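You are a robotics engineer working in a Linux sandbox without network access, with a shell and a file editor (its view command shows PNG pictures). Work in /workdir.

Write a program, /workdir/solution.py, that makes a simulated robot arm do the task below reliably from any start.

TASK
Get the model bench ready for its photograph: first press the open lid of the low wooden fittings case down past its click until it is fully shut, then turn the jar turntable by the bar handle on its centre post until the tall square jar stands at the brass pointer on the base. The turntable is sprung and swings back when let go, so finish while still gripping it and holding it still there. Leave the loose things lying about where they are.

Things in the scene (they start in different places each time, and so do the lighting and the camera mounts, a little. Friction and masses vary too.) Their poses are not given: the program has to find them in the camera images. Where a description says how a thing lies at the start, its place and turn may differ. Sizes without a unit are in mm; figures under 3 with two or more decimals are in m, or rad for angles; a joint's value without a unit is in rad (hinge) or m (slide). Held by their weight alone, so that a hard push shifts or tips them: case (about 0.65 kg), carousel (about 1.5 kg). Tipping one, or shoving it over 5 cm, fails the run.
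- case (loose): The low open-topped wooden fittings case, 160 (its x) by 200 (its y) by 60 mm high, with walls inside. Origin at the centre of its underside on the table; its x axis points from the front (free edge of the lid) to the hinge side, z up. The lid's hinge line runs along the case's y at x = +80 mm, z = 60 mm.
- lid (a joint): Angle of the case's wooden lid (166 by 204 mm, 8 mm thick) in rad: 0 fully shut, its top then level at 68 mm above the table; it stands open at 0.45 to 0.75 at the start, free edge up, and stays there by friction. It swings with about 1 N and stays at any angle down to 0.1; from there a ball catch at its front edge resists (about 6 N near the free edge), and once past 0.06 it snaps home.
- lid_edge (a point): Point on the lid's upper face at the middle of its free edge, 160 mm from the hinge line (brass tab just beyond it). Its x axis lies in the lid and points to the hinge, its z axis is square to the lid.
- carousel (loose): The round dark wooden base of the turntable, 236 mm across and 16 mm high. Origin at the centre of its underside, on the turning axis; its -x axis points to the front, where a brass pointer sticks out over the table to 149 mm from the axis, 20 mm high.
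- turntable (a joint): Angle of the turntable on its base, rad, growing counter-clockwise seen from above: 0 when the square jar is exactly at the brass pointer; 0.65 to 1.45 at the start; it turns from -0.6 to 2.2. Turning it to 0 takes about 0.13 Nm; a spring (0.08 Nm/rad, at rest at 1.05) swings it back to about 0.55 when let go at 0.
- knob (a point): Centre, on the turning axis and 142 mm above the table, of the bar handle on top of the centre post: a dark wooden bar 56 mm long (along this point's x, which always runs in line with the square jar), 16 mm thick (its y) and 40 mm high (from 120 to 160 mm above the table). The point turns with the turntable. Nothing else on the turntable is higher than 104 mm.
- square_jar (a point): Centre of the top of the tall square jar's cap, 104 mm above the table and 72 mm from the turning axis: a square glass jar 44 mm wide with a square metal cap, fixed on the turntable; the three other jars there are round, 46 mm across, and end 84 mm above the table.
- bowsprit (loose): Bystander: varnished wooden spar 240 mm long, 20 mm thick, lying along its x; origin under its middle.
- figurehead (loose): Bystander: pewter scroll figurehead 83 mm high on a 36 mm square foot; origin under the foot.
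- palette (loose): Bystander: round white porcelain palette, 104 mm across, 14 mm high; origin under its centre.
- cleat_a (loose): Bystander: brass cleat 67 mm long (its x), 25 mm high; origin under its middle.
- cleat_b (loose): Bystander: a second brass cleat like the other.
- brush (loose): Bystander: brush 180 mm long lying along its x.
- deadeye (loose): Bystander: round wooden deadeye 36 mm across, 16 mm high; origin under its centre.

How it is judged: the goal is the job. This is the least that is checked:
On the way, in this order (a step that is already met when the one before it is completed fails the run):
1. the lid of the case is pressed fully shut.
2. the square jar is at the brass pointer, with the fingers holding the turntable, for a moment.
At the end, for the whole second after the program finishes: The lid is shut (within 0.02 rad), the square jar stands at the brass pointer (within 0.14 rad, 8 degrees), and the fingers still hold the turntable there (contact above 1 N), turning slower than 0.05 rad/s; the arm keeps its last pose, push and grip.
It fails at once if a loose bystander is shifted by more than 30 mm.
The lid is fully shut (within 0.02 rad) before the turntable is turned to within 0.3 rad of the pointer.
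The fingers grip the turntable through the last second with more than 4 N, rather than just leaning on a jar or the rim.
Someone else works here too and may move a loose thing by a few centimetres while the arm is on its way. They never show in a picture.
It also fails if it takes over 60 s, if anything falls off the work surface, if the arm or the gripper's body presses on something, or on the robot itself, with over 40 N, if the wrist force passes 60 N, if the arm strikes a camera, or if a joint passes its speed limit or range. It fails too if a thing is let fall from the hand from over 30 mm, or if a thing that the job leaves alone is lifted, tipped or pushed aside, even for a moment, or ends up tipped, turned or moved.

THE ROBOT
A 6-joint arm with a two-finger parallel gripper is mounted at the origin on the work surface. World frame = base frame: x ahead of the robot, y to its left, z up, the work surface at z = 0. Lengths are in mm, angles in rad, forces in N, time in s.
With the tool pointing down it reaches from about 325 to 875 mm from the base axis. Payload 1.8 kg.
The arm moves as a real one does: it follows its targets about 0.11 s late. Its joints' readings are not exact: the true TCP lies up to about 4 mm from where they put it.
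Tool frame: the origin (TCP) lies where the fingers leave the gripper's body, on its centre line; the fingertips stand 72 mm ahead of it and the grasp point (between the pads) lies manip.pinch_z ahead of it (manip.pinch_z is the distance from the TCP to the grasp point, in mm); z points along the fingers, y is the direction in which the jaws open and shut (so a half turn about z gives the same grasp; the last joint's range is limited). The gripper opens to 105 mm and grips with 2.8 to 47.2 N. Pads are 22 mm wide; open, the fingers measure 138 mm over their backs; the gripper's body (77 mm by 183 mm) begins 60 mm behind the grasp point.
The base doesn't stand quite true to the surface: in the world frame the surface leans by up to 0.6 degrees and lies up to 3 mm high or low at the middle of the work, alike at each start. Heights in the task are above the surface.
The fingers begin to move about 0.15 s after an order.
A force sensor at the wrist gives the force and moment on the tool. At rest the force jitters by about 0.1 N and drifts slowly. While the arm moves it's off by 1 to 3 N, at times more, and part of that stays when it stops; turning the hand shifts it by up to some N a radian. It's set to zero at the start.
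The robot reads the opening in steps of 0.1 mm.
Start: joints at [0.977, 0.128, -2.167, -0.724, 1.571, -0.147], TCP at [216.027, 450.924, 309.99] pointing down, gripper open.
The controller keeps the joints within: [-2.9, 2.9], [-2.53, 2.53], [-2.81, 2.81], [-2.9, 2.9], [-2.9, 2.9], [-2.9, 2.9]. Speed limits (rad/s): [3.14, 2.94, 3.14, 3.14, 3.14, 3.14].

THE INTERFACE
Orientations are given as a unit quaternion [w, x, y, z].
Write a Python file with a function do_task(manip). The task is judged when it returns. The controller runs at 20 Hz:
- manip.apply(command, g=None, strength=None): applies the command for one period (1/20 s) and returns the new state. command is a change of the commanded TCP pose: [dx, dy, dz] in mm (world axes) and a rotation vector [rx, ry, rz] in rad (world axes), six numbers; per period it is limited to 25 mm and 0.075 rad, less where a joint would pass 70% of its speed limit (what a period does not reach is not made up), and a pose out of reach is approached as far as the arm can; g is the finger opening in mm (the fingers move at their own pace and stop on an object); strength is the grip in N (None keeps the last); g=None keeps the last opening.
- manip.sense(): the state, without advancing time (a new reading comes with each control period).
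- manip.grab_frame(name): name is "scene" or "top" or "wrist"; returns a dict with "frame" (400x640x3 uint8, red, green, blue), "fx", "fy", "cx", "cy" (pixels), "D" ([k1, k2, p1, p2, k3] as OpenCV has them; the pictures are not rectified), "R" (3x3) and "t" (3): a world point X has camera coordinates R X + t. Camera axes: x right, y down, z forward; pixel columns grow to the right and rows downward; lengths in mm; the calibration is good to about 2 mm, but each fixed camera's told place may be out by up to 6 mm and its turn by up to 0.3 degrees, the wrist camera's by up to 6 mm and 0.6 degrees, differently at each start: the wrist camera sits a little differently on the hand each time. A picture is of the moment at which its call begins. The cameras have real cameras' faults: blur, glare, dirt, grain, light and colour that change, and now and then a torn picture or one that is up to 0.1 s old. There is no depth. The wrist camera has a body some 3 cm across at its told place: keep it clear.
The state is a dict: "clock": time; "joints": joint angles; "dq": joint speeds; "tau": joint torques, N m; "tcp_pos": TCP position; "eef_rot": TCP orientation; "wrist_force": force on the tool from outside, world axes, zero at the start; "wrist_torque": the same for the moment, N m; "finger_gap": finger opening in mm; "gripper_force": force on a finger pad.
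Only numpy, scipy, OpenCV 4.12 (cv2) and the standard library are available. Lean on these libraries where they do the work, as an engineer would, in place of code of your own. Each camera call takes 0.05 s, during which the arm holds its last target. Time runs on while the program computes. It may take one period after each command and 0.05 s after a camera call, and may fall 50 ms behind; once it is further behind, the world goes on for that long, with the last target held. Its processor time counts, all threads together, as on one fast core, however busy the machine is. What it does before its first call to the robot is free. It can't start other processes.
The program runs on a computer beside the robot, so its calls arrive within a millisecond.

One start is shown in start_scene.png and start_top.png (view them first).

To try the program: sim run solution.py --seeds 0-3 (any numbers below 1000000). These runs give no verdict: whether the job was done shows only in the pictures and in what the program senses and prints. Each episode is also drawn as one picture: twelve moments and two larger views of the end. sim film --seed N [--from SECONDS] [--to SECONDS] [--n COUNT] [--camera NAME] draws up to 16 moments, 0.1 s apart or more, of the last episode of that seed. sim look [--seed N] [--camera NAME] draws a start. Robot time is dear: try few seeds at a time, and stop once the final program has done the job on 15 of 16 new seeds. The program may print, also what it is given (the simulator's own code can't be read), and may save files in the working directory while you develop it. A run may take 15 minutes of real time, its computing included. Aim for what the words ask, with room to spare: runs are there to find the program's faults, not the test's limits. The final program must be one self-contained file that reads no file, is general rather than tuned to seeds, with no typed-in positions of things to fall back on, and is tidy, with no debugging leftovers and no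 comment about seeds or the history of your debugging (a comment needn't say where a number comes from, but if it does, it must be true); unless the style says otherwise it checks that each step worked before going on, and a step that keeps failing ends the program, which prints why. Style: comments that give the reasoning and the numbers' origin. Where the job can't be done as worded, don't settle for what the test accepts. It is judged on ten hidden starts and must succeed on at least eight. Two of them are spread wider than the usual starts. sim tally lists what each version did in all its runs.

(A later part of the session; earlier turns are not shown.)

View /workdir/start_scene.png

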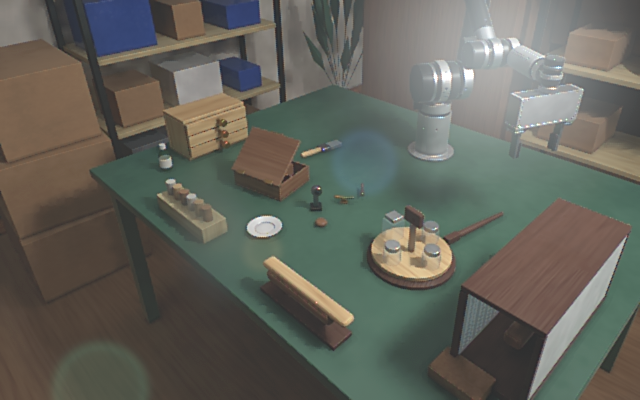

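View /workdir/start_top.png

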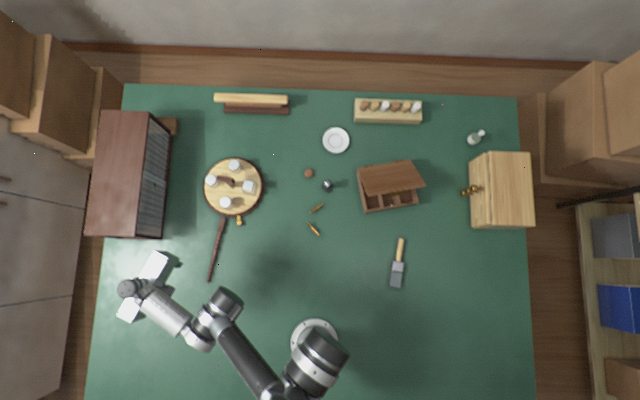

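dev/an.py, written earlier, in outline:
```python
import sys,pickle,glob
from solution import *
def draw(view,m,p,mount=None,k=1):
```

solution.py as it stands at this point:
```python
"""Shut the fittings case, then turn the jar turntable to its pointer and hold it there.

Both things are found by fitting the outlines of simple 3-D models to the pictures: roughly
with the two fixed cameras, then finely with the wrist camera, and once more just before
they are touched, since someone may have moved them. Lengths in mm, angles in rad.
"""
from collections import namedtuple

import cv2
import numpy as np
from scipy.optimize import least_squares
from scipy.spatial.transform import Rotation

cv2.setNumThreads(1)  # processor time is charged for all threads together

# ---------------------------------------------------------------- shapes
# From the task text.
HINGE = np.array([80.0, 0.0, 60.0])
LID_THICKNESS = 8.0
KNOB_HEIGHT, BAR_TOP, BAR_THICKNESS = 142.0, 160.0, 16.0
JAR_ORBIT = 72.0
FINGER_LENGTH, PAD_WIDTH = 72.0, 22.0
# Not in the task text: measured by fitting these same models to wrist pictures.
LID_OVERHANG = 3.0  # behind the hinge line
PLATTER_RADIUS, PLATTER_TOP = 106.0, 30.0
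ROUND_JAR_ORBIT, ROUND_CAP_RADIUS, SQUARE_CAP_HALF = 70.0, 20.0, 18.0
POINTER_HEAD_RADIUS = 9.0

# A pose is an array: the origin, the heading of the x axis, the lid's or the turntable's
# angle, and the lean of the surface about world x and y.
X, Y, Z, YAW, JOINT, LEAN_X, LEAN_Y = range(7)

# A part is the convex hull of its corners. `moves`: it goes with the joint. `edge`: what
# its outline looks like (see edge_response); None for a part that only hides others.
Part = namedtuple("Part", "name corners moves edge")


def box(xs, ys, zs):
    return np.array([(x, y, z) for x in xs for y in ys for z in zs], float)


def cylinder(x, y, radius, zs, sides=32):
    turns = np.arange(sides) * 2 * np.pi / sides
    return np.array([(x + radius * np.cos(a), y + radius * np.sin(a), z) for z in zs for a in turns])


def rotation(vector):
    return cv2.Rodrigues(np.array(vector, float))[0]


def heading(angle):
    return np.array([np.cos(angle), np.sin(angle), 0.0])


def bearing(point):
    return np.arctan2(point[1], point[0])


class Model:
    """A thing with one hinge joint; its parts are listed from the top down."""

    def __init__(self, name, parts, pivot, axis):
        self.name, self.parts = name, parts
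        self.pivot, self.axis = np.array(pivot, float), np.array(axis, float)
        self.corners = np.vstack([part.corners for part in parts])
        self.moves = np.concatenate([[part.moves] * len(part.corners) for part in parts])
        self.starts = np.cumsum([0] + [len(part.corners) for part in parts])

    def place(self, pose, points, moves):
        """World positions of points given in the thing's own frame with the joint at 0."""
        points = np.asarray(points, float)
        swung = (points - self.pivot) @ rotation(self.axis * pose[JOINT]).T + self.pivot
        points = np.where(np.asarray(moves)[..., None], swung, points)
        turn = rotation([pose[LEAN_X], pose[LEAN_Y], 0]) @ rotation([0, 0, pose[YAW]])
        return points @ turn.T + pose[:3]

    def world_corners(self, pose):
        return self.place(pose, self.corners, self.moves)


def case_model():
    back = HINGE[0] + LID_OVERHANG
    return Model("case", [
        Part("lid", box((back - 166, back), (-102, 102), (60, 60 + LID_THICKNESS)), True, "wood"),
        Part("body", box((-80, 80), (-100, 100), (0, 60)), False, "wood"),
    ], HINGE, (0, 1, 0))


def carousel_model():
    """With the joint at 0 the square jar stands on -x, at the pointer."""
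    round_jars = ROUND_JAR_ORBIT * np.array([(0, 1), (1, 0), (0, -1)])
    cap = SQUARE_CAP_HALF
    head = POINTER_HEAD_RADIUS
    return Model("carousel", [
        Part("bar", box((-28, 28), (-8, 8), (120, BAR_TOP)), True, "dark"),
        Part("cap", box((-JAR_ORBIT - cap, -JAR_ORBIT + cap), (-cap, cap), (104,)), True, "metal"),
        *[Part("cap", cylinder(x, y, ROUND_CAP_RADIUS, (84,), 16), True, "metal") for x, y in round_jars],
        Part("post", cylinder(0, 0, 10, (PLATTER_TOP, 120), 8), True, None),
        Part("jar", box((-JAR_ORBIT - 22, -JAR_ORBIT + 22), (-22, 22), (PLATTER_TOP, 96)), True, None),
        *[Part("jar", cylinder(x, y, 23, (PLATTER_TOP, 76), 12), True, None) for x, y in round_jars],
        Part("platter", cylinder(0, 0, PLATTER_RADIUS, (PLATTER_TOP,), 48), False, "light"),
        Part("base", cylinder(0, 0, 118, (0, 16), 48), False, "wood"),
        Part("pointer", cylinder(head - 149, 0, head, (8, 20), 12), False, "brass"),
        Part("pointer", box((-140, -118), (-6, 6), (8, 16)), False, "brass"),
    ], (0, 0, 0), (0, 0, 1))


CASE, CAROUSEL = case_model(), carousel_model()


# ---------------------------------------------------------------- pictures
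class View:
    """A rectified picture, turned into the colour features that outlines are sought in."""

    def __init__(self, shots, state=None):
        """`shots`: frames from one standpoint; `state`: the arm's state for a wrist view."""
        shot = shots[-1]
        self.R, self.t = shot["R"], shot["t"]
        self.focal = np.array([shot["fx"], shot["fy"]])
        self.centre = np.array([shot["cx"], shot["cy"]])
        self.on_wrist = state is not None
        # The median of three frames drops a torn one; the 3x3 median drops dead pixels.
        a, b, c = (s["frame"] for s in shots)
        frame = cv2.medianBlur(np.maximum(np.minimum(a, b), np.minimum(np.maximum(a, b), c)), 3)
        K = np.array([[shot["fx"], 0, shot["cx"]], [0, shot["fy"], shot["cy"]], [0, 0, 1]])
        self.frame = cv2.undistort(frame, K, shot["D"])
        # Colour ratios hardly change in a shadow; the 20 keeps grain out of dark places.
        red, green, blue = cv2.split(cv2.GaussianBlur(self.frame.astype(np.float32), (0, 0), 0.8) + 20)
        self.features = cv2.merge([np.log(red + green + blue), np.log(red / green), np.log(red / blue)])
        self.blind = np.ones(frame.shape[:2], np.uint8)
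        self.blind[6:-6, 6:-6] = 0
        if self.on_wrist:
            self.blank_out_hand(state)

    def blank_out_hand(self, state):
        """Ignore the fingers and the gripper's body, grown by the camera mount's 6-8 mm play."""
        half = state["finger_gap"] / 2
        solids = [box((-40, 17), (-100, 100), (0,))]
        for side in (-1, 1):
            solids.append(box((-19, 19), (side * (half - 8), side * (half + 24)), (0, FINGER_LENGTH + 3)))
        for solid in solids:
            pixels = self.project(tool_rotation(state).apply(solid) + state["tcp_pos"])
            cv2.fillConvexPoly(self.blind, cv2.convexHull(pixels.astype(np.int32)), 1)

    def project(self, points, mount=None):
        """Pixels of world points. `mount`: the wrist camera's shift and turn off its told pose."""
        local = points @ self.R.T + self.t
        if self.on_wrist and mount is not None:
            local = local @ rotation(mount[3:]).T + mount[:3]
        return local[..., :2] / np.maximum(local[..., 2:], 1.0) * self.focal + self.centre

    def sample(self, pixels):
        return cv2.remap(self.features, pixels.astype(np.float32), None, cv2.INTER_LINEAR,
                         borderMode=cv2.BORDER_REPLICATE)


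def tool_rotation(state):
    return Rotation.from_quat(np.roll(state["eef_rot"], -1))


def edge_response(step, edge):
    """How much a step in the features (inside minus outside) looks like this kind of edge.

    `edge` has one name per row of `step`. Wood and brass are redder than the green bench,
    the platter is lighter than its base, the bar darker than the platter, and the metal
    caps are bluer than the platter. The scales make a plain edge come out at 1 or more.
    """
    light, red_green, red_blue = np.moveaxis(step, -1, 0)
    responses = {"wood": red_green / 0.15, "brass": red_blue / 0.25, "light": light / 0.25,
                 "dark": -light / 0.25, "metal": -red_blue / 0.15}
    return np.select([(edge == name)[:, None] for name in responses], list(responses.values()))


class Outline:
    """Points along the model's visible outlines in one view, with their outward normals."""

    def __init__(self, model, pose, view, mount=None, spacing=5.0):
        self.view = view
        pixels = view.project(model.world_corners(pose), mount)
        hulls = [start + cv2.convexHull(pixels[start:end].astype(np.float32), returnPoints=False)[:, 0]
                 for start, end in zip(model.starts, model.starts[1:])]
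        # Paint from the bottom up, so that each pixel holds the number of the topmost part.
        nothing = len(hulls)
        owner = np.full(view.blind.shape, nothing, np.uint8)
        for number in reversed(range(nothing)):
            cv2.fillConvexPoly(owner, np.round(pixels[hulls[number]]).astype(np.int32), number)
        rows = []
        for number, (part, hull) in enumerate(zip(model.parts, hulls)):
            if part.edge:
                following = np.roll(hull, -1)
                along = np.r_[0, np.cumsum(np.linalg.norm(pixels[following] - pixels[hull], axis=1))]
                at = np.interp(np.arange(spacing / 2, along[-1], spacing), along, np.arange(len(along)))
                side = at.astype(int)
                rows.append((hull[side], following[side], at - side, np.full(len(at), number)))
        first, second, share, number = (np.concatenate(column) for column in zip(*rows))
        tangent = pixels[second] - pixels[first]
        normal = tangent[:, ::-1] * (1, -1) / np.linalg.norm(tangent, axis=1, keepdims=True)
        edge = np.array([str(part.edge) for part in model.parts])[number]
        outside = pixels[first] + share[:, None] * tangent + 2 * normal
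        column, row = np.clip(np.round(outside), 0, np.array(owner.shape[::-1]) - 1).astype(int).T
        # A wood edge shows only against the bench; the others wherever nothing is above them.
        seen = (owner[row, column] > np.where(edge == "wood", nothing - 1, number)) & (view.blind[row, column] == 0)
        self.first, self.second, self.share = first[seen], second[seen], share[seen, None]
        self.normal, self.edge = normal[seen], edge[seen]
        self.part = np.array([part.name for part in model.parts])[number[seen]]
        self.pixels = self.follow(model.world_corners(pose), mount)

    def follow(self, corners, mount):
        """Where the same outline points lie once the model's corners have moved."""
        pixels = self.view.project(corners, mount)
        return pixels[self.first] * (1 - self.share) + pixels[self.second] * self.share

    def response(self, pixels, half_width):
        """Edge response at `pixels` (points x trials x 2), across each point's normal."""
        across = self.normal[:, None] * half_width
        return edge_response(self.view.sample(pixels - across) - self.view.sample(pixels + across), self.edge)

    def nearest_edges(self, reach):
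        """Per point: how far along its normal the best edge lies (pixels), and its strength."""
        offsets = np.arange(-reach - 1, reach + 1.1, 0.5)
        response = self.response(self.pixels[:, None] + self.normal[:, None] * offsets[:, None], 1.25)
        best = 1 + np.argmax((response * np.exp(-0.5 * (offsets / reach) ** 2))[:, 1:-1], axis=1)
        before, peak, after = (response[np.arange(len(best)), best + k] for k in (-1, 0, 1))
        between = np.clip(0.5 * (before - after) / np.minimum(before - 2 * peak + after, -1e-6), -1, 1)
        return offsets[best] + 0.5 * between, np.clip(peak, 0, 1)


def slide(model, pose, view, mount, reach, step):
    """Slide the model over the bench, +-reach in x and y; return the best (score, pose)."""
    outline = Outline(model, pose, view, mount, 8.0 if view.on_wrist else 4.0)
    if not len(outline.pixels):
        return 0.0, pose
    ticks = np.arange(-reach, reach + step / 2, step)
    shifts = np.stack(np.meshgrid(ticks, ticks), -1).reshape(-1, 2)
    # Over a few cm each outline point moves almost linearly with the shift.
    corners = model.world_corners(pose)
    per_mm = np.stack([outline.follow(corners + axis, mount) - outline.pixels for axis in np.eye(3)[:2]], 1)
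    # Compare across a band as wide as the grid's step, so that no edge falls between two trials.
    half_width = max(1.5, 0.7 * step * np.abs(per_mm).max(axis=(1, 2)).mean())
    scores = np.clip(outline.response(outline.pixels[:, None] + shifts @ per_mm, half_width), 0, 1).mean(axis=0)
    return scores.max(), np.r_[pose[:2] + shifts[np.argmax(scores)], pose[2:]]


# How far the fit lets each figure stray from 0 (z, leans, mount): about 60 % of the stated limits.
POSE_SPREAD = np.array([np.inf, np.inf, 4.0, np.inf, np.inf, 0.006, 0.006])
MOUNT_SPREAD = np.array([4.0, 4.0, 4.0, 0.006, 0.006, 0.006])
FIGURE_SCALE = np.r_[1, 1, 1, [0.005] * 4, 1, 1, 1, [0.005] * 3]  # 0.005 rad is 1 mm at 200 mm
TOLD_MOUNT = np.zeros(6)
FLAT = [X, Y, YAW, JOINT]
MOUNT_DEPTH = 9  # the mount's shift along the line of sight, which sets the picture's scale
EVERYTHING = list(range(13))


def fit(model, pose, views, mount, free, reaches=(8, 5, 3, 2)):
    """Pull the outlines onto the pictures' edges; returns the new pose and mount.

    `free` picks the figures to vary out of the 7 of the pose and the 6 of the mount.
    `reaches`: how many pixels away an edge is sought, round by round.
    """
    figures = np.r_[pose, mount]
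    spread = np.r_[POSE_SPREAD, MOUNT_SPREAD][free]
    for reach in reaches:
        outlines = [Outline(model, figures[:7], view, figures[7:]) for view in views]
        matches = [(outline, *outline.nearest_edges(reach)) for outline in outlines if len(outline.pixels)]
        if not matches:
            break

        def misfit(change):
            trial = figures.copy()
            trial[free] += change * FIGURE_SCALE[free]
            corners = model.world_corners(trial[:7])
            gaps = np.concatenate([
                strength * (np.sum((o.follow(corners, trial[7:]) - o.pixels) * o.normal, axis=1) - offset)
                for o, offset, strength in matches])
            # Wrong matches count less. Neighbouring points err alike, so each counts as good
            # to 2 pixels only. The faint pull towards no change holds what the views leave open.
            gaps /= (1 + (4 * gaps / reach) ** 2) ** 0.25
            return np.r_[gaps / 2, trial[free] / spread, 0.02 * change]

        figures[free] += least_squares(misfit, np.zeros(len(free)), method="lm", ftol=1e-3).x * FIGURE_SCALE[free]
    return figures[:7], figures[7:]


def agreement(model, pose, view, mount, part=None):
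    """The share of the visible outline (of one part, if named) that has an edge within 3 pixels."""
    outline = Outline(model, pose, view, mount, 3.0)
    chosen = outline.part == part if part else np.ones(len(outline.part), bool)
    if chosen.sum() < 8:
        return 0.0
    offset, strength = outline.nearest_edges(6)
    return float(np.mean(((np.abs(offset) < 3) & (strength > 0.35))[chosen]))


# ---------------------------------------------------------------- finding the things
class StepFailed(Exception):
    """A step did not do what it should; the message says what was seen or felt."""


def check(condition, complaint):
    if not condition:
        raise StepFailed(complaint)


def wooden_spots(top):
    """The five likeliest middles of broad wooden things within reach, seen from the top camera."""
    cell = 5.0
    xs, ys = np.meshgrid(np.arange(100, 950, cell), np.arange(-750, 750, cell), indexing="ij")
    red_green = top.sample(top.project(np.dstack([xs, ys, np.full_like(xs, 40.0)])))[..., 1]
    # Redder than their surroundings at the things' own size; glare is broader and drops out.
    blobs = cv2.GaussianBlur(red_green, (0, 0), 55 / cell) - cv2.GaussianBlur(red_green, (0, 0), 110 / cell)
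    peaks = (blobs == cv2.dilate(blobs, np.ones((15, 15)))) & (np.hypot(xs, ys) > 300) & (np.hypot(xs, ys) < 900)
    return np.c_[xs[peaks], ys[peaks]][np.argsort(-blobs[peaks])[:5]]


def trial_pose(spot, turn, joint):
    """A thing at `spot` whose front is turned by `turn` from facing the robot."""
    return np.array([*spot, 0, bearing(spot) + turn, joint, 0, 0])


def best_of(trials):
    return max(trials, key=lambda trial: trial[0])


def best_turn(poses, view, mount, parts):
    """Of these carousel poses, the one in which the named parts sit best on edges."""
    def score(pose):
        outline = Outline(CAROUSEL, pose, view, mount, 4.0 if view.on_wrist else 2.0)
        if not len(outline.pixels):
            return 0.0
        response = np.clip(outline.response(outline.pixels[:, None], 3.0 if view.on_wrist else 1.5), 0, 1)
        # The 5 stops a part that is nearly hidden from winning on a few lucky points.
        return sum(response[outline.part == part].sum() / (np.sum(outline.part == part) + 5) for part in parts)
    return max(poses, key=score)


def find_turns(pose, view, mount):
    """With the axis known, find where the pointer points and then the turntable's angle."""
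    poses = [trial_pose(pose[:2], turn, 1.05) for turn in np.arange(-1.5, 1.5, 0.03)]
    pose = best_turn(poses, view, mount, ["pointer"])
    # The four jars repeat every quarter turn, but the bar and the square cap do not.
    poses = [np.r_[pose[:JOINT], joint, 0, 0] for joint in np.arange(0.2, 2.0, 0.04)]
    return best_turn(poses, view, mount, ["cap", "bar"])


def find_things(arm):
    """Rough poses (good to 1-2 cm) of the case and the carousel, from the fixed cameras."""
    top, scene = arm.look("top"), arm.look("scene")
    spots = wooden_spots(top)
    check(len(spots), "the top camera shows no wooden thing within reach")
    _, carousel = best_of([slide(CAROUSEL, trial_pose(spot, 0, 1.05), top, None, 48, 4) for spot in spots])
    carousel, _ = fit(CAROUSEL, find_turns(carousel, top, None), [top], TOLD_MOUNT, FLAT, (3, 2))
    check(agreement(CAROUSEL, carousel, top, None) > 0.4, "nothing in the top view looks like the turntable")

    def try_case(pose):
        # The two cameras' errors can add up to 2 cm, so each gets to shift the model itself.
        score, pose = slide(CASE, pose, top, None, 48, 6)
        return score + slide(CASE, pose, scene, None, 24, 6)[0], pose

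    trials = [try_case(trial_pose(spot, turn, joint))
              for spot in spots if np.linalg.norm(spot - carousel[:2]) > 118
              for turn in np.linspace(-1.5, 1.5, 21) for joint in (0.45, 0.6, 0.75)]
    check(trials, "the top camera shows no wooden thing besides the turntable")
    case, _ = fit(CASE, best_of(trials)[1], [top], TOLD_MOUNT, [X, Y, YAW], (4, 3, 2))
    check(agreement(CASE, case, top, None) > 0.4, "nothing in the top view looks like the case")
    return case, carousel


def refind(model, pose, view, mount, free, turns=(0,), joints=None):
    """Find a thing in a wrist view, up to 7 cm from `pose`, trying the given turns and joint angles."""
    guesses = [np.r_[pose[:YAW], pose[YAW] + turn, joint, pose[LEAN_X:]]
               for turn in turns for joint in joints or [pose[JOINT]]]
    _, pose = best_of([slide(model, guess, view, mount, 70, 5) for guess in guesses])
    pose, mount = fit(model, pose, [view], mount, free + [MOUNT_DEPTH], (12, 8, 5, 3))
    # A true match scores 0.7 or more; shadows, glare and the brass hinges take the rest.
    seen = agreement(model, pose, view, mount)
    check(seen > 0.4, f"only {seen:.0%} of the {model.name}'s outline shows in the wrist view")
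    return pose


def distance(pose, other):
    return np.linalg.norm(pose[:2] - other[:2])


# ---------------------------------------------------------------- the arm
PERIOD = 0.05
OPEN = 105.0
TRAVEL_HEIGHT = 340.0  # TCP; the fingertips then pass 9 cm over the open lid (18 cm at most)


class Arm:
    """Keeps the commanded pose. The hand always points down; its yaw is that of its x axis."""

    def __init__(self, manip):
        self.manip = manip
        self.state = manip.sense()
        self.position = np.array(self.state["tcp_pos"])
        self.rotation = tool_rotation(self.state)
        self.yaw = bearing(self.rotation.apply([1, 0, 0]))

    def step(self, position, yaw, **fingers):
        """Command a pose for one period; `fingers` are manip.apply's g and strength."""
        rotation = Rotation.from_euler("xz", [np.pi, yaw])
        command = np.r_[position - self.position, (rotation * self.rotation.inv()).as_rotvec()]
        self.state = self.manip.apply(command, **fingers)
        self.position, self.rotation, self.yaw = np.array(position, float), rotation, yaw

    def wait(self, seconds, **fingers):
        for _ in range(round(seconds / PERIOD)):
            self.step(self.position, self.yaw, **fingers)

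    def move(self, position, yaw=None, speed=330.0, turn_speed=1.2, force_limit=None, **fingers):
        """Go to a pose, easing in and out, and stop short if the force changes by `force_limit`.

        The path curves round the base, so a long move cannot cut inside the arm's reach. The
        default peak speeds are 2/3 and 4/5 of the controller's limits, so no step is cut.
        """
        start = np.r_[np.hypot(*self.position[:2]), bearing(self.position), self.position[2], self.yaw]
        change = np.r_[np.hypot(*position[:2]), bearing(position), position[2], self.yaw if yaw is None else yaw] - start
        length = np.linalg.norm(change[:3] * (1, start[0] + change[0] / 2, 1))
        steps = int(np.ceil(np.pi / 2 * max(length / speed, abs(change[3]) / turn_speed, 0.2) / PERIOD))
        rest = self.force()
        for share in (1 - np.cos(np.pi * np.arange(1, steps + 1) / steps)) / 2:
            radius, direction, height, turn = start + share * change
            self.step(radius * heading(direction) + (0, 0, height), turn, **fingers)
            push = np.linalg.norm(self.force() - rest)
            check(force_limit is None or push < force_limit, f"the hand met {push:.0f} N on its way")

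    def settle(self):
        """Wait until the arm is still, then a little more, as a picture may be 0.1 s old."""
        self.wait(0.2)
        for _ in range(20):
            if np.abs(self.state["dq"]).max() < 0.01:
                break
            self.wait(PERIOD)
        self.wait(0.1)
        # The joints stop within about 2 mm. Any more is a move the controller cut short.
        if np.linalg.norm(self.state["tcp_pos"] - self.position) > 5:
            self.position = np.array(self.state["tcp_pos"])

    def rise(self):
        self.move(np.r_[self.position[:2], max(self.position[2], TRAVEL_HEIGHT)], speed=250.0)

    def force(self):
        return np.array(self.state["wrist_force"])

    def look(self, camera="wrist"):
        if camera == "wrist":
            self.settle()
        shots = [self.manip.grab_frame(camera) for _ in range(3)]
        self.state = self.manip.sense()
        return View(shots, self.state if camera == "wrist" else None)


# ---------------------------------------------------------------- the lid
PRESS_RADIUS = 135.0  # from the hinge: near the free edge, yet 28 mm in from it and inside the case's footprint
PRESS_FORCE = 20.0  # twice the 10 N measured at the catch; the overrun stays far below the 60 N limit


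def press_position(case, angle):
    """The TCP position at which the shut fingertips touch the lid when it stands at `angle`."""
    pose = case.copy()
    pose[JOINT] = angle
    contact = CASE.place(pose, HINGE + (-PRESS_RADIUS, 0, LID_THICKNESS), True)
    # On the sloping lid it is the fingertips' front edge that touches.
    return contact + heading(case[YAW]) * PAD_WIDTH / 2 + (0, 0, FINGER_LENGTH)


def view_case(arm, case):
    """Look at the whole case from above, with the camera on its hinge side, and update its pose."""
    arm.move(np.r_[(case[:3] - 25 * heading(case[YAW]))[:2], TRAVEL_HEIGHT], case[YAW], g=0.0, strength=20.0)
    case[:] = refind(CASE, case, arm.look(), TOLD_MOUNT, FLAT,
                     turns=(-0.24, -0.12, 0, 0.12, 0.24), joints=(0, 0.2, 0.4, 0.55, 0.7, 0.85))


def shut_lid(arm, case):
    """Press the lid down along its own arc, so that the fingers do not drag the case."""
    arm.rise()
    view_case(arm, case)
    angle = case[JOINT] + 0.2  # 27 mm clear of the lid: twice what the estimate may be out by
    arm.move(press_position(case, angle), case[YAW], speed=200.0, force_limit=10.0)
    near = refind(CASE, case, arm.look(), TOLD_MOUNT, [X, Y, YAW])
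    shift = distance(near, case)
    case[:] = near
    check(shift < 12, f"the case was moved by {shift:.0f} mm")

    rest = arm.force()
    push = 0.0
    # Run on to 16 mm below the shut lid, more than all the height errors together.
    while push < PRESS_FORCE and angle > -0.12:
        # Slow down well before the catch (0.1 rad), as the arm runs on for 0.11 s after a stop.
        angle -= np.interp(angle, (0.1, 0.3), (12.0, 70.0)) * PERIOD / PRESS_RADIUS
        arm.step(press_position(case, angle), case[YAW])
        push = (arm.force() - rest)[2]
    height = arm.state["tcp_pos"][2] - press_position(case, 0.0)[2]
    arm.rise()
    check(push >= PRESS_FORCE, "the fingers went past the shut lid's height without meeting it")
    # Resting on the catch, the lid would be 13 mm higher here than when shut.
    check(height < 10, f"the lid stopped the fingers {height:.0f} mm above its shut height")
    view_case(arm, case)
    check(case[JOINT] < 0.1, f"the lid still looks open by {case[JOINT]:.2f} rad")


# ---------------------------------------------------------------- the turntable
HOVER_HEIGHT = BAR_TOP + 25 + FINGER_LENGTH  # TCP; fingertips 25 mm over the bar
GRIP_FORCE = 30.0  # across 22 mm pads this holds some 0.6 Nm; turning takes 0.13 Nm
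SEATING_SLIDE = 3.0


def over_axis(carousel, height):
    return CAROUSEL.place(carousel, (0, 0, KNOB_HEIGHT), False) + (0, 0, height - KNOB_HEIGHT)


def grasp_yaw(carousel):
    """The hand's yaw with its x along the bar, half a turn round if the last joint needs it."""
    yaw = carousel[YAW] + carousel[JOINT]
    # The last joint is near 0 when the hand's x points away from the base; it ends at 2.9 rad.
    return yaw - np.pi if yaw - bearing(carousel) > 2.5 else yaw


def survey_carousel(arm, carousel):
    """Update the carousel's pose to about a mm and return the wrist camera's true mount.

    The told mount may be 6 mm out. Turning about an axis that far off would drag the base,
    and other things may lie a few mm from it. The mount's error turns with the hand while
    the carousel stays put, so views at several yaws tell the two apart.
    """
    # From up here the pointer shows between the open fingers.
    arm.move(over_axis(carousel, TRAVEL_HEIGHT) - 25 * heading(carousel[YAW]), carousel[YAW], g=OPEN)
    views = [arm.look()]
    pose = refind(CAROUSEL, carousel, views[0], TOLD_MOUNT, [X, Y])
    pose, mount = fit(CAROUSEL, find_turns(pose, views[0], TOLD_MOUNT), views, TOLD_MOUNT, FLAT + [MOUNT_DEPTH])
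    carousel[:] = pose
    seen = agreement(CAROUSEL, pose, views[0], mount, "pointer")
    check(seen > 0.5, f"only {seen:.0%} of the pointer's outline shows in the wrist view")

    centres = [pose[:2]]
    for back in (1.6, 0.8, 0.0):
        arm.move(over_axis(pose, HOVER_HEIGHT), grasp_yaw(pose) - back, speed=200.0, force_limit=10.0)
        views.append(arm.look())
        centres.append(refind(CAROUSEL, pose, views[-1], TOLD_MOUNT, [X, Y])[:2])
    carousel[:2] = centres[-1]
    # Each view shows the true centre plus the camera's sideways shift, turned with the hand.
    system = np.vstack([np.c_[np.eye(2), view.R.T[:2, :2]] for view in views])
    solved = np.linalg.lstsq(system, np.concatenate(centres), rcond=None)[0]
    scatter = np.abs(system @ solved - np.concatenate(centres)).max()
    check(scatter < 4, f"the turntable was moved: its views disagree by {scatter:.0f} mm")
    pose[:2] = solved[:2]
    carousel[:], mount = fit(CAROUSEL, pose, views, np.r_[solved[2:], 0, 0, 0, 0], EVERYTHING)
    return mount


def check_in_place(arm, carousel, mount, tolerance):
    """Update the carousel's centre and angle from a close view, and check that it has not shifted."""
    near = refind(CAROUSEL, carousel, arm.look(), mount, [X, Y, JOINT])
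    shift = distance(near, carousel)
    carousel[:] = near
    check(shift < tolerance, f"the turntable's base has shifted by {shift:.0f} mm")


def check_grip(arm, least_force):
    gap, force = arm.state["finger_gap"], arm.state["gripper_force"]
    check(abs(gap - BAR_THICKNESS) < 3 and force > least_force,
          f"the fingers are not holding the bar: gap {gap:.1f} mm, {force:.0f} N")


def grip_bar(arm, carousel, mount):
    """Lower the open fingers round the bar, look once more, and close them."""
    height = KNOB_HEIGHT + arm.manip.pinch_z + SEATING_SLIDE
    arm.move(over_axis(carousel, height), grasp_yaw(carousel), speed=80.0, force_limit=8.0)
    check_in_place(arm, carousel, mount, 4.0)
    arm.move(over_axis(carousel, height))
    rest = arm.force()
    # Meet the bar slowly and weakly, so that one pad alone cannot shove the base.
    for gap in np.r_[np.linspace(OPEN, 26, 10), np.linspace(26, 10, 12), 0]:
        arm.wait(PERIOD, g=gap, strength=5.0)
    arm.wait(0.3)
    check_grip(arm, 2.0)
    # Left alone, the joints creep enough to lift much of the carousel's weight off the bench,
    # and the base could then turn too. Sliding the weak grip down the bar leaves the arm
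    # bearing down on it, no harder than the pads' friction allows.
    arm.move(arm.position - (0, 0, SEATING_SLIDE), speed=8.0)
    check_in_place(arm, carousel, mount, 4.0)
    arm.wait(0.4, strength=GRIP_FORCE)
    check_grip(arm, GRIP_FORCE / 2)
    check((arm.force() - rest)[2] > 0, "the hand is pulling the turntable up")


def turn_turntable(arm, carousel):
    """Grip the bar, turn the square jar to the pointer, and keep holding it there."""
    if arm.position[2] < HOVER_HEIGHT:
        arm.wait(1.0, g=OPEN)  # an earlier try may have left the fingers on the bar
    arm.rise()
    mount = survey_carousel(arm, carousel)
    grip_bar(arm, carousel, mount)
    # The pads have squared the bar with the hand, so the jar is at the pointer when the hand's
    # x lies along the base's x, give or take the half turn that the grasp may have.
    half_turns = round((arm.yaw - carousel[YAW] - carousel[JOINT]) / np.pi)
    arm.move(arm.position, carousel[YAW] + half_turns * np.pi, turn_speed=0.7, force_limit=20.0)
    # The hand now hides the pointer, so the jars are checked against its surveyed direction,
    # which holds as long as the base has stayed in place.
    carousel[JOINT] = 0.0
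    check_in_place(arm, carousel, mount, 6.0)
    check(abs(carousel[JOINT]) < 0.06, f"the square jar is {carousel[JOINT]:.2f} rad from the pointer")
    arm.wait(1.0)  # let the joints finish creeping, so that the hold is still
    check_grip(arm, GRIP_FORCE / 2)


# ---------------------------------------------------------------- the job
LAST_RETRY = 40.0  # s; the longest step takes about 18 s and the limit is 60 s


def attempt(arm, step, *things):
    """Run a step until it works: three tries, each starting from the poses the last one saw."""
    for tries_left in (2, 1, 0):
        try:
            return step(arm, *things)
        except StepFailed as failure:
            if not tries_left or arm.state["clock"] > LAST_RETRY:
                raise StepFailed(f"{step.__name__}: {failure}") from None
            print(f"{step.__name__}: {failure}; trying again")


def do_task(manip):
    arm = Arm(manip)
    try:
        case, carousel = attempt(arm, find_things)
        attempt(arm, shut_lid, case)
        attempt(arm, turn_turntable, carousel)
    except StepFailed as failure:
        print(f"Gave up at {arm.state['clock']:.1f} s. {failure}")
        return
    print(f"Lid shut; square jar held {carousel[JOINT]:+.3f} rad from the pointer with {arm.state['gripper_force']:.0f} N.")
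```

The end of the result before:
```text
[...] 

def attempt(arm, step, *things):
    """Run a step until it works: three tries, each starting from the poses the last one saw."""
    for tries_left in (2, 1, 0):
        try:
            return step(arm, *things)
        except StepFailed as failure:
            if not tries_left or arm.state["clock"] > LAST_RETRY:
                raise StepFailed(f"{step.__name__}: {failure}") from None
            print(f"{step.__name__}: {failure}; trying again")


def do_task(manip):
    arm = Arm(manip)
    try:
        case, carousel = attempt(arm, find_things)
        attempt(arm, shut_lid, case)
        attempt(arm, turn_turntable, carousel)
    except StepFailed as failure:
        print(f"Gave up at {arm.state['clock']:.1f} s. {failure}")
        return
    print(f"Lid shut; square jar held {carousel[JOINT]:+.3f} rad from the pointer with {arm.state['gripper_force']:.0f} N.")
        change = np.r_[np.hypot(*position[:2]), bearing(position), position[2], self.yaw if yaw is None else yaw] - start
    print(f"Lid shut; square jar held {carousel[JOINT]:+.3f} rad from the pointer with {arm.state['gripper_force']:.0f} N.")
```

```bash
cd /workdir; python3 - <<'E'
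s=open('solution.py').read()
def rep(a,b):
    global s
    assert s.count(a)==1,a
    s=s.replace(a,b)
rep("""    # Resting on the catch, the lid would be 13 mm higher here than when shut.
    check(height < 10,""","""    # Held up by the catch (0.06 to 0.1 rad), the lid would be 8 to 13 mm higher here than when shut.
    check(height < 7,""")
rep("# 27 mm clear of the lid: twice what the estimate may be out by","# 27 mm clear of the lid, to allow for the estimate's error")
rep("scores 0.7 or more;","scores 0.6 to 1;")
rep('''"""Ignore the fingers and the gripper's body, grown by the camera mount's 6-8 mm play."""''','''"""Ignore the fingers, grown by 8 mm for the mount's error, and the body's band along the bottom."""''')
rep("# Not in the task text: measured by fitting these same models to wrist pictures.","# Not in the task text: measured by fitting these same models to wrist pictures. The post's\n# width, the glass's heights and the pointer's arm, further down, are judged from those pictures.")
rep("""        start = np.r_[np.hypot(*self.position[:2]), bearing(self.position), self.position[2], self.yaw]
        change = np.r_[np.hypot(*position[:2]), bearing(position), position[2], self.yaw if yaw is None else yaw] - start
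""","""        yaw = self.yaw if yaw is None else yaw
        start = np.r_[np.hypot(*self.position[:2]), bearing(self.position), self.position[2], self.yaw]
        change = np.r_[np.hypot(*position[:2]), bearing(position), position[2], yaw] - start
""")
rep("""    print(f"Lid shut; square jar held {carousel[JOINT]:+.3f} rad from the pointer with {arm.state['gripper_force']:.0f} N.")""","""    grip = arm.state["gripper_force"]
    print(f"Lid shut; square jar held {carousel[JOINT]:+.3f} rad from the pointer with {grip:.0f} N.")""")
rep("SEATING_SLIDE = 3.0\n","SEATING_SLIDE = 3.0  # well over the mm or so that the joints stick for\n")
rep("zs, sides=32)","zs, sides)")
rep("""    height = KNOB_HEIGHT + arm.manip.pinch_z + SEATING_SLIDE
""","""    height = KNOB_HEIGHT + arm.manip.pinch_z + SEATING_SLIDE  # the fingertips end 26 mm above the tallest jar
""")
rep("""    # Each view shows the true centre plus the camera's sideways shift, turned with the hand.
""","""    # Each view shows the true centre plus the camera's sideways shift, turned with the hand.
    # A move of a few cm between two views cannot be explained that way, and shows as scatter.
""")
rep("rad from the pointer\")\n    arm.wait(1.0)","rad from the pointer\")\n    arm.wait(1.0)")
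rep("    check(abs(carousel[JOINT]) < 0.06,","    # 0.06 rad is under half of the 0.14 rad allowed.\n    check(abs(carousel[JOINT]) < 0.06,")
rep("        self.frame = cv2.undistort(frame","        frame = cv2.undistort(frame");rep("self.frame.astype","frame.astype")
open('solution.py','w').write(s)
E
cat > dev/m.py <<'E'
from an import *
for f in sorted(glob.glob('data/r[abd]_*')):
    L=pickle.load(open(f,'rb'));k=[e for e in L['ev'] if e[1]=='fit' and e[2]=='carousel'];j=[e for e in k if len(e[3])>1][-1];out=[]
    for vi,p,mt in((0,k[0][4],None),(j[3][0],j[4],j[5])):
        v=View(*L['views'][vi]);ts=np.arange(-1.5,1.5,.03);sc=[]
        for t in ts:
            o=Outline(CAROUSEL,trial_pose(p[:2],t,1.05),v,mt,4. if vi else 2.);r=np.clip(o.response(o.pixels[:,None],3. if vi else 1.5),0,1);m=o.part=='pointer';sc.append(r[m].sum()/(m.sum()+5))
        sc=np.array(sc);b=sc.argmax();out+=[ts[b],sc[b],sc[abs(ts-ts[b])>.15].max()]
    print(f,np.round(out,2))
E
python3 dev/m.py; sim run solution.py --seeds 100-107 | grep -v drawn
```

```text
data/ra_011366.pkl [0.12 0.65 0.05 0.12 0.77 0.04]
data/ra_011647.pkl [-0.75  0.71  0.04 -0.69  0.75  0.03]
data/rb_001108.pkl [-0.81  0.64  0.12 -0.84  0.79  0.1 ]
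data/rb_001360.pkl [-0.21  0.67  0.03 -0.18  0.79  0.03]
data/rb_004713.pkl [-1.08  0.71  0.06 -1.05  0.8   0.08]
data/rb_005729.pkl [-0.18  0.64  0.04 -0.18  0.79  0.03]
data/rb_006858.pkl [0.09 0.67 0.16 0.09 0.77 0.05]
data/rb_023915.pkl [-0.27  0.71  0.09 -0.27  0.74  0.06]
data/rb_024692.pkl [-0.18  0.69  0.1  -0.18  0.78  0.06]
data/rb_037225.pkl [0.27 0.68 0.04 0.21 0.78 0.04]
data/rd_004068.pkl [-0.42  0.64  0.05 -0.36  0.74  0.11]
data/rd_011392.pkl [-0.27  0.65  0.07 -0.27  0.78  0.04]
data/rd_014844.pkl [0.48 0.66 0.03 0.48 0.79 0.04]
data/rd_031765.pkl [0.48 0.67 0.02 0.48 0.76 0.04]
seed 100: ran (29.62 s, 1.12 s of it while the program computed)
  peaks (forces smoothed over 0.04 s; joint_speed as a share of its limit): {'wrist_N': 24.97, 'joint_speed': 0.44}
  printed:
    Lid shut; square jar held +0.000 rad from the pointer with 30 N.
seed 101: ran (30.35 s, 1.2 s of it while the program computed)
  peaks (forces smoothed over 0.04 s; joint_speed as a share of its limit): {'wrist_N': 29.04, 'joint_speed': 0.38}
  printed:
    Lid shut; square jar held +0.012 rad from the pointer with 30 N.
seed 102: ran (35.63 s, 1.33 s of it while the program computed)
  peaks (forces smoothed over 0.04 s; joint_speed as a share of its limit): {'wrist_N': 26.04, 'joint_speed': 0.38}; upsets: ['carousel was moved 26 mm at 14.2 s']
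  printed:
    turn_turntable: the turntable was moved: its views disagree by 18 mm; trying again
    Lid shut; square jar held +0.000 rad from the pointer with 30 N.
seed 103: ran (39.32 s, 1.27 s of it while the program computed)
  peaks (forces smoothed over 0.04 s; joint_speed as a share of its limit): {'wrist_N': 25.53, 'joint_speed': 0.37}; upsets: ['carousel was moved 18 mm at 17.5 s']
  printed:
    turn_turntable: the turntable was moved: its views disagree by 13 mm; trying again
    Lid shut; square jar held +0.001 rad from the pointer with 30 N.
seed 104: ran (28.77 s, 1.17 s of it while the program computed)
  peaks (forces smoothed over 0.04 s; joint_speed as a share of its limit): {'wrist_N': 27.14, 'joint_speed': 0.38}
  printed:
    Lid shut; square jar held +0.004 rad from the pointer with 30 N.
seed 105: ran (36.02 s, 1.37 s of it while the program computed)
  peaks (forces smoothed over 0.04 s; joint_speed as a share of its limit): {'wrist_N': 27.34, 'joint_speed': 0.38}; upsets: ['carousel was moved 29 mm at 14.4 s']
  printed:
    turn_turntable: the turntable was moved: its views disagree by 15 mm; trying again
    Lid shut; square jar held +0.008 rad from the pointer with 30 N.
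seed 106: ran (30.47 s, 1.12 s of it while the program computed)
  peaks (forces smoothed over 0.04 s; joint_speed as a share of its limit): {'wrist_N': 27.18, 'joint_speed': 0.37}
  printed:
    Lid shut; square jar held -0.006 rad from the pointer with 30 N.
seed 107: ran (29.12 s, 1.12 s of it while the program computed)
  peaks (forces smoothed over 0.04 s; joint_speed as a share of its limit): {'wrist_N': 26.09, 'joint_speed': 0.38}
  printed:
    Lid shut; square jar held +0.008 rad from the pointer with 30 N.
8 run
```

```bash
cd /workdir; python3 - <<'E'
s=open('solution.py').read()
a="    poses = [trial_pose(pose[:2], turn, 1.05) for turn in np.arange(-1.5, 1.5, 0.03)]\n"
assert a in s
s=s.replace(a,"    # Up to 1.9 rad from facing the robot, the last joint can follow every view and the turn.\n"+a.replace("-1.5, 1.5","-1.9, 1.9"))
open('solution.py','w').write(s)
E
sim run solution.py --seeds 200-207 | grep -v -e drawn -e printed; sim run solution.py --seeds 208-215 | grep -v -e drawn -e printed; sim tally | tail -8
python3 - <<'E'
import cv2,glob,numpy as np
ims=[]
for s in range(200,216):
    im=cv2.imread(glob.glob('/workdir/pics/film_*_%d.png'%s)[0]);ims.append(np.hstack([cv2.resize(im[675:,:600],(300,225),interpolation=cv2.INTER_AREA),cv2.resize(im[780:1050,690:1110],(350,225))]))
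cv2.imwrite('/workdir/dev/o.png',np.vstack([np.hstack(ims[i:i+3]+[0*ims[0]]*(3-len(ims[i:i+3]))) for i in range(0,16,3)]))
E
```

View /workdir/dev/o.png

```text
seed 200: ran (29.01 s, 1.36 s of it while the program computed)
  peaks (forces smoothed over 0.04 s; joint_speed as a share of its limit): {'wrist_N': 25.43, 'joint_speed': 0.38}
    Lid shut; square jar held +0.007 rad from the pointer with 30 N.
seed 201: ran (29.45 s, 1.2 s of it while the program computed)
  peaks (forces smoothed over 0.04 s; joint_speed as a share of its limit): {'wrist_N': 27.41, 'joint_speed': 0.37}
    Lid shut; square jar held -0.004 rad from the pointer with 30 N.
seed 202: ran (29.38 s, 1.28 s of it while the program computed)
  peaks (forces smoothed over 0.04 s; joint_speed as a share of its limit): {'wrist_N': 26.42, 'joint_speed': 0.37}
    Lid shut; square jar held +0.006 rad from the pointer with 30 N.
seed 203: ran (36.18 s, 1.38 s of it while the program computed)
  peaks (forces smoothed over 0.04 s; joint_speed as a share of its limit): {'wrist_N': 25.9, 'joint_speed': 0.37}; upsets: ['carousel was moved 23 mm at 15.6 s']
    turn_turntable: the turntable was moved: its views disagree by 14 mm; trying again
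    Lid shut; square jar held -0.002 rad from the pointer with 30 N.
seed 204: ran (28.97 s, 1.27 s of it while the program computed)
  peaks (forces smoothed over 0.04 s; joint_speed as a share of its limit): {'wrist_N': 24.86, 'joint_speed': 0.38}
    Lid shut; square jar held +0.009 rad from the pointer with 30 N.
seed 205: ran (37.13 s, 1.43 s of it while the program computed)
  peaks (forces smoothed over 0.04 s; joint_speed as a share of its limit): {'wrist_N': 29.9, 'joint_speed': 0.37}; upsets: ['carousel was moved 21 mm at 14.5 s']
    turn_turntable: the turntable was moved: its views disagree by 13 mm; trying again
    Lid shut; square jar held +0.001 rad from the pointer with 30 N.
seed 206: ran (37.36 s, 1.31 s of it while the program computed)
  peaks (forces smoothed over 0.04 s; joint_speed as a share of its limit): {'wrist_N': 26.23, 'joint_speed': 0.37}; upsets: ['carousel was moved 22 mm at 15.0 s']
    turn_turntable: the turntable was moved: its views disagree by 13 mm; trying again
    Lid shut; square jar held +0.006 rad from the pointer with 30 N.
seed 207: ran (29.15 s, 1.15 s of it while the program computed)
  peaks (forces smoothed over 0.04 s; joint_speed as a share of its limit): {'wrist_N': 27.04, 'joint_speed': 0.37}; upsets: ['carousel was moved 16 mm at 13.3 s']
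    Lid shut; square jar held -0.001 rad from the pointer with 30 N.
8 run
seed 208: ran (28.0 s, 1.2 s of it while the program computed)
  peaks (forces smoothed over 0.04 s; joint_speed as a share of its limit): {'wrist_N': 27.64, 'joint_speed': 0.37}
    Lid shut; square jar held -0.005 rad from the pointer with 30 N.
seed 209: ran (29.58 s, 1.23 s of it while the program computed)
  peaks (forces smoothed over 0.04 s; joint_speed as a share of its limit): {'wrist_N': 24.53, 'joint_speed': 0.37}
    Lid shut; square jar held +0.008 rad from the pointer with 30 N.
seed 210: ran (39.99 s, 1.34 s of it while the program computed)
  peaks (forces smoothed over 0.04 s; joint_speed as a share of its limit): {'wrist_N': 26.13, 'joint_speed': 0.37}; upsets: ['carousel was moved 23 mm at 18.4 s']
    turn_turntable: the turntable was moved: its views disagree by 14 mm; trying again
    Lid shut; square jar held +0.005 rad from the pointer with 30 N.
seed 211: ran (36.67 s, 1.37 s of it while the program computed)
  peaks (forces smoothed over 0.04 s; joint_speed as a share of its limit): {'wrist_N': 26.75, 'joint_speed': 0.37}; upsets: ['carousel was moved 22 mm at 14.9 s']
    turn_turntable: the turntable was moved: its views disagree by 14 mm; trying again
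    Lid shut; square jar held -0.000 rad from the pointer with 30 N.
seed 212: ran (32.17 s, 1.18 s of it while the program computed)
  peaks (forces smoothed over 0.04 s; joint_speed as a share of its limit): {'wrist_N': 28.6, 'joint_speed': 0.37}
    Lid shut; square jar held +0.005 rad from the pointer with 30 N.
seed 213: ran (30.41 s, 1.26 s of it while the program computed)
  peaks (forces smoothed over 0.04 s; joint_speed as a share of its limit): {'wrist_N': 25.84, 'joint_speed': 0.37}
    Lid shut; square jar held +0.000 rad from the pointer with 30 N.
seed 214: ran (37.61 s, 1.51 s of it while the program computed)
  peaks (forces smoothed over 0.04 s; joint_speed as a share of its limit): {'wrist_N': 28.79, 'joint_speed': 0.37}; upsets: ['carousel was moved 24 mm at 14.9 s']
    turn_turntable: the turntable was moved: its views disagree by 12 mm; trying again
    Lid shut; square jar held +0.001 rad from the pointer with 30 N.
seed 215: ran (36.12 s, 1.42 s of it while the program computed)
  peaks (forces smoothed over 0.04 s; joint_speed as a share of its limit): {'wrist_N': 25.63, 'joint_speed': 0.37}; upsets: ['carousel was moved 25 mm at 14.3 s']
    turn_turntable: the turntable was moved: its views disagree by 13 mm; trying again
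    Lid shut; square jar held +0.003 rad from the pointer with 30 N.
8 run
version 2, dev/cap1.py: 6 runs, on seeds 1-6; peak wrist force 2 N, highest fall 0 mm, largest shift of a thing to be left alone 0 mm
version 3, dev/rec.py: 2 runs, on seeds 0-1; peak wrist force 27 N, highest fall 0 mm, largest shift of a thing to be left alone 0 mm
version 4, dev/rec.py: 8 runs, on seeds 2-9; peak wrist force 31 N, highest fall 0 mm, largest shift of a thing to be left alone 0 mm
version 5, dev/force.py: 1 runs, on seeds 4; peak wrist force 26 N, highest fall 0 mm, largest shift of a thing to be left alone 0 mm
version 6, dev/rec.py: 3 runs, on seeds 10-12; peak wrist force 27 N, highest fall 0 mm, largest shift of a thing to be left alone 0 mm
version 7, dev/rec.py: 4 runs, on seeds 10-13; peak wrist force 27 N, highest fall 0 mm, largest shift of a thing to be left alone 0 mm
version 8, solution.py: 8 runs, on seeds 100-107; peak wrist force 29 N, highest fall 0 mm, largest shift of a thing to be left alone 0 mm
version 9, solution.py as it stands: 16 runs, on seeds 200-215; peak wrist force 30 N, highest fall 0 mm, largest shift of a thing to be left alone 0 mm
```

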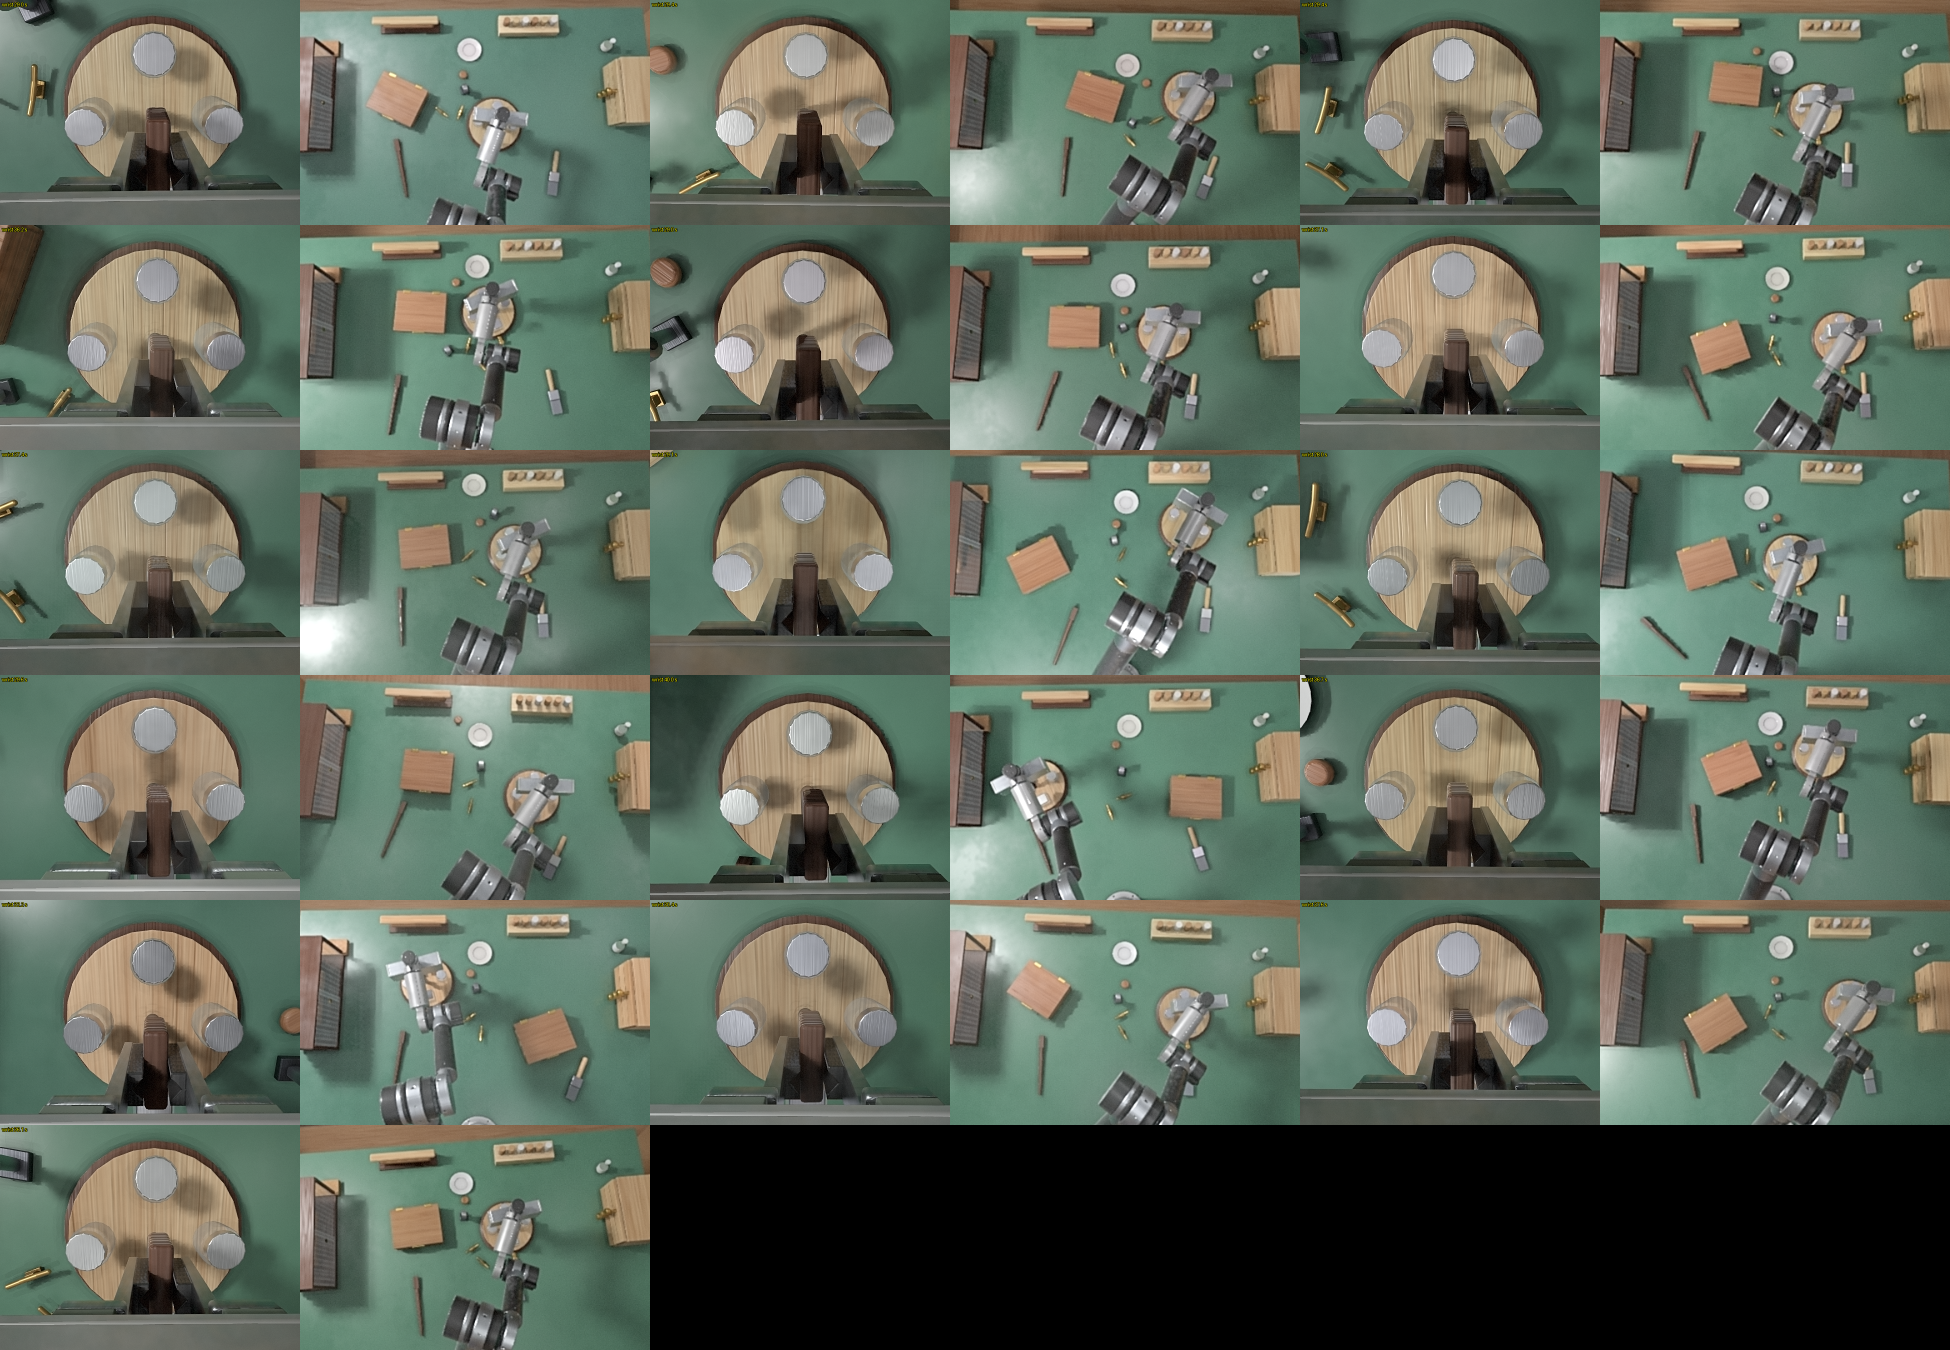

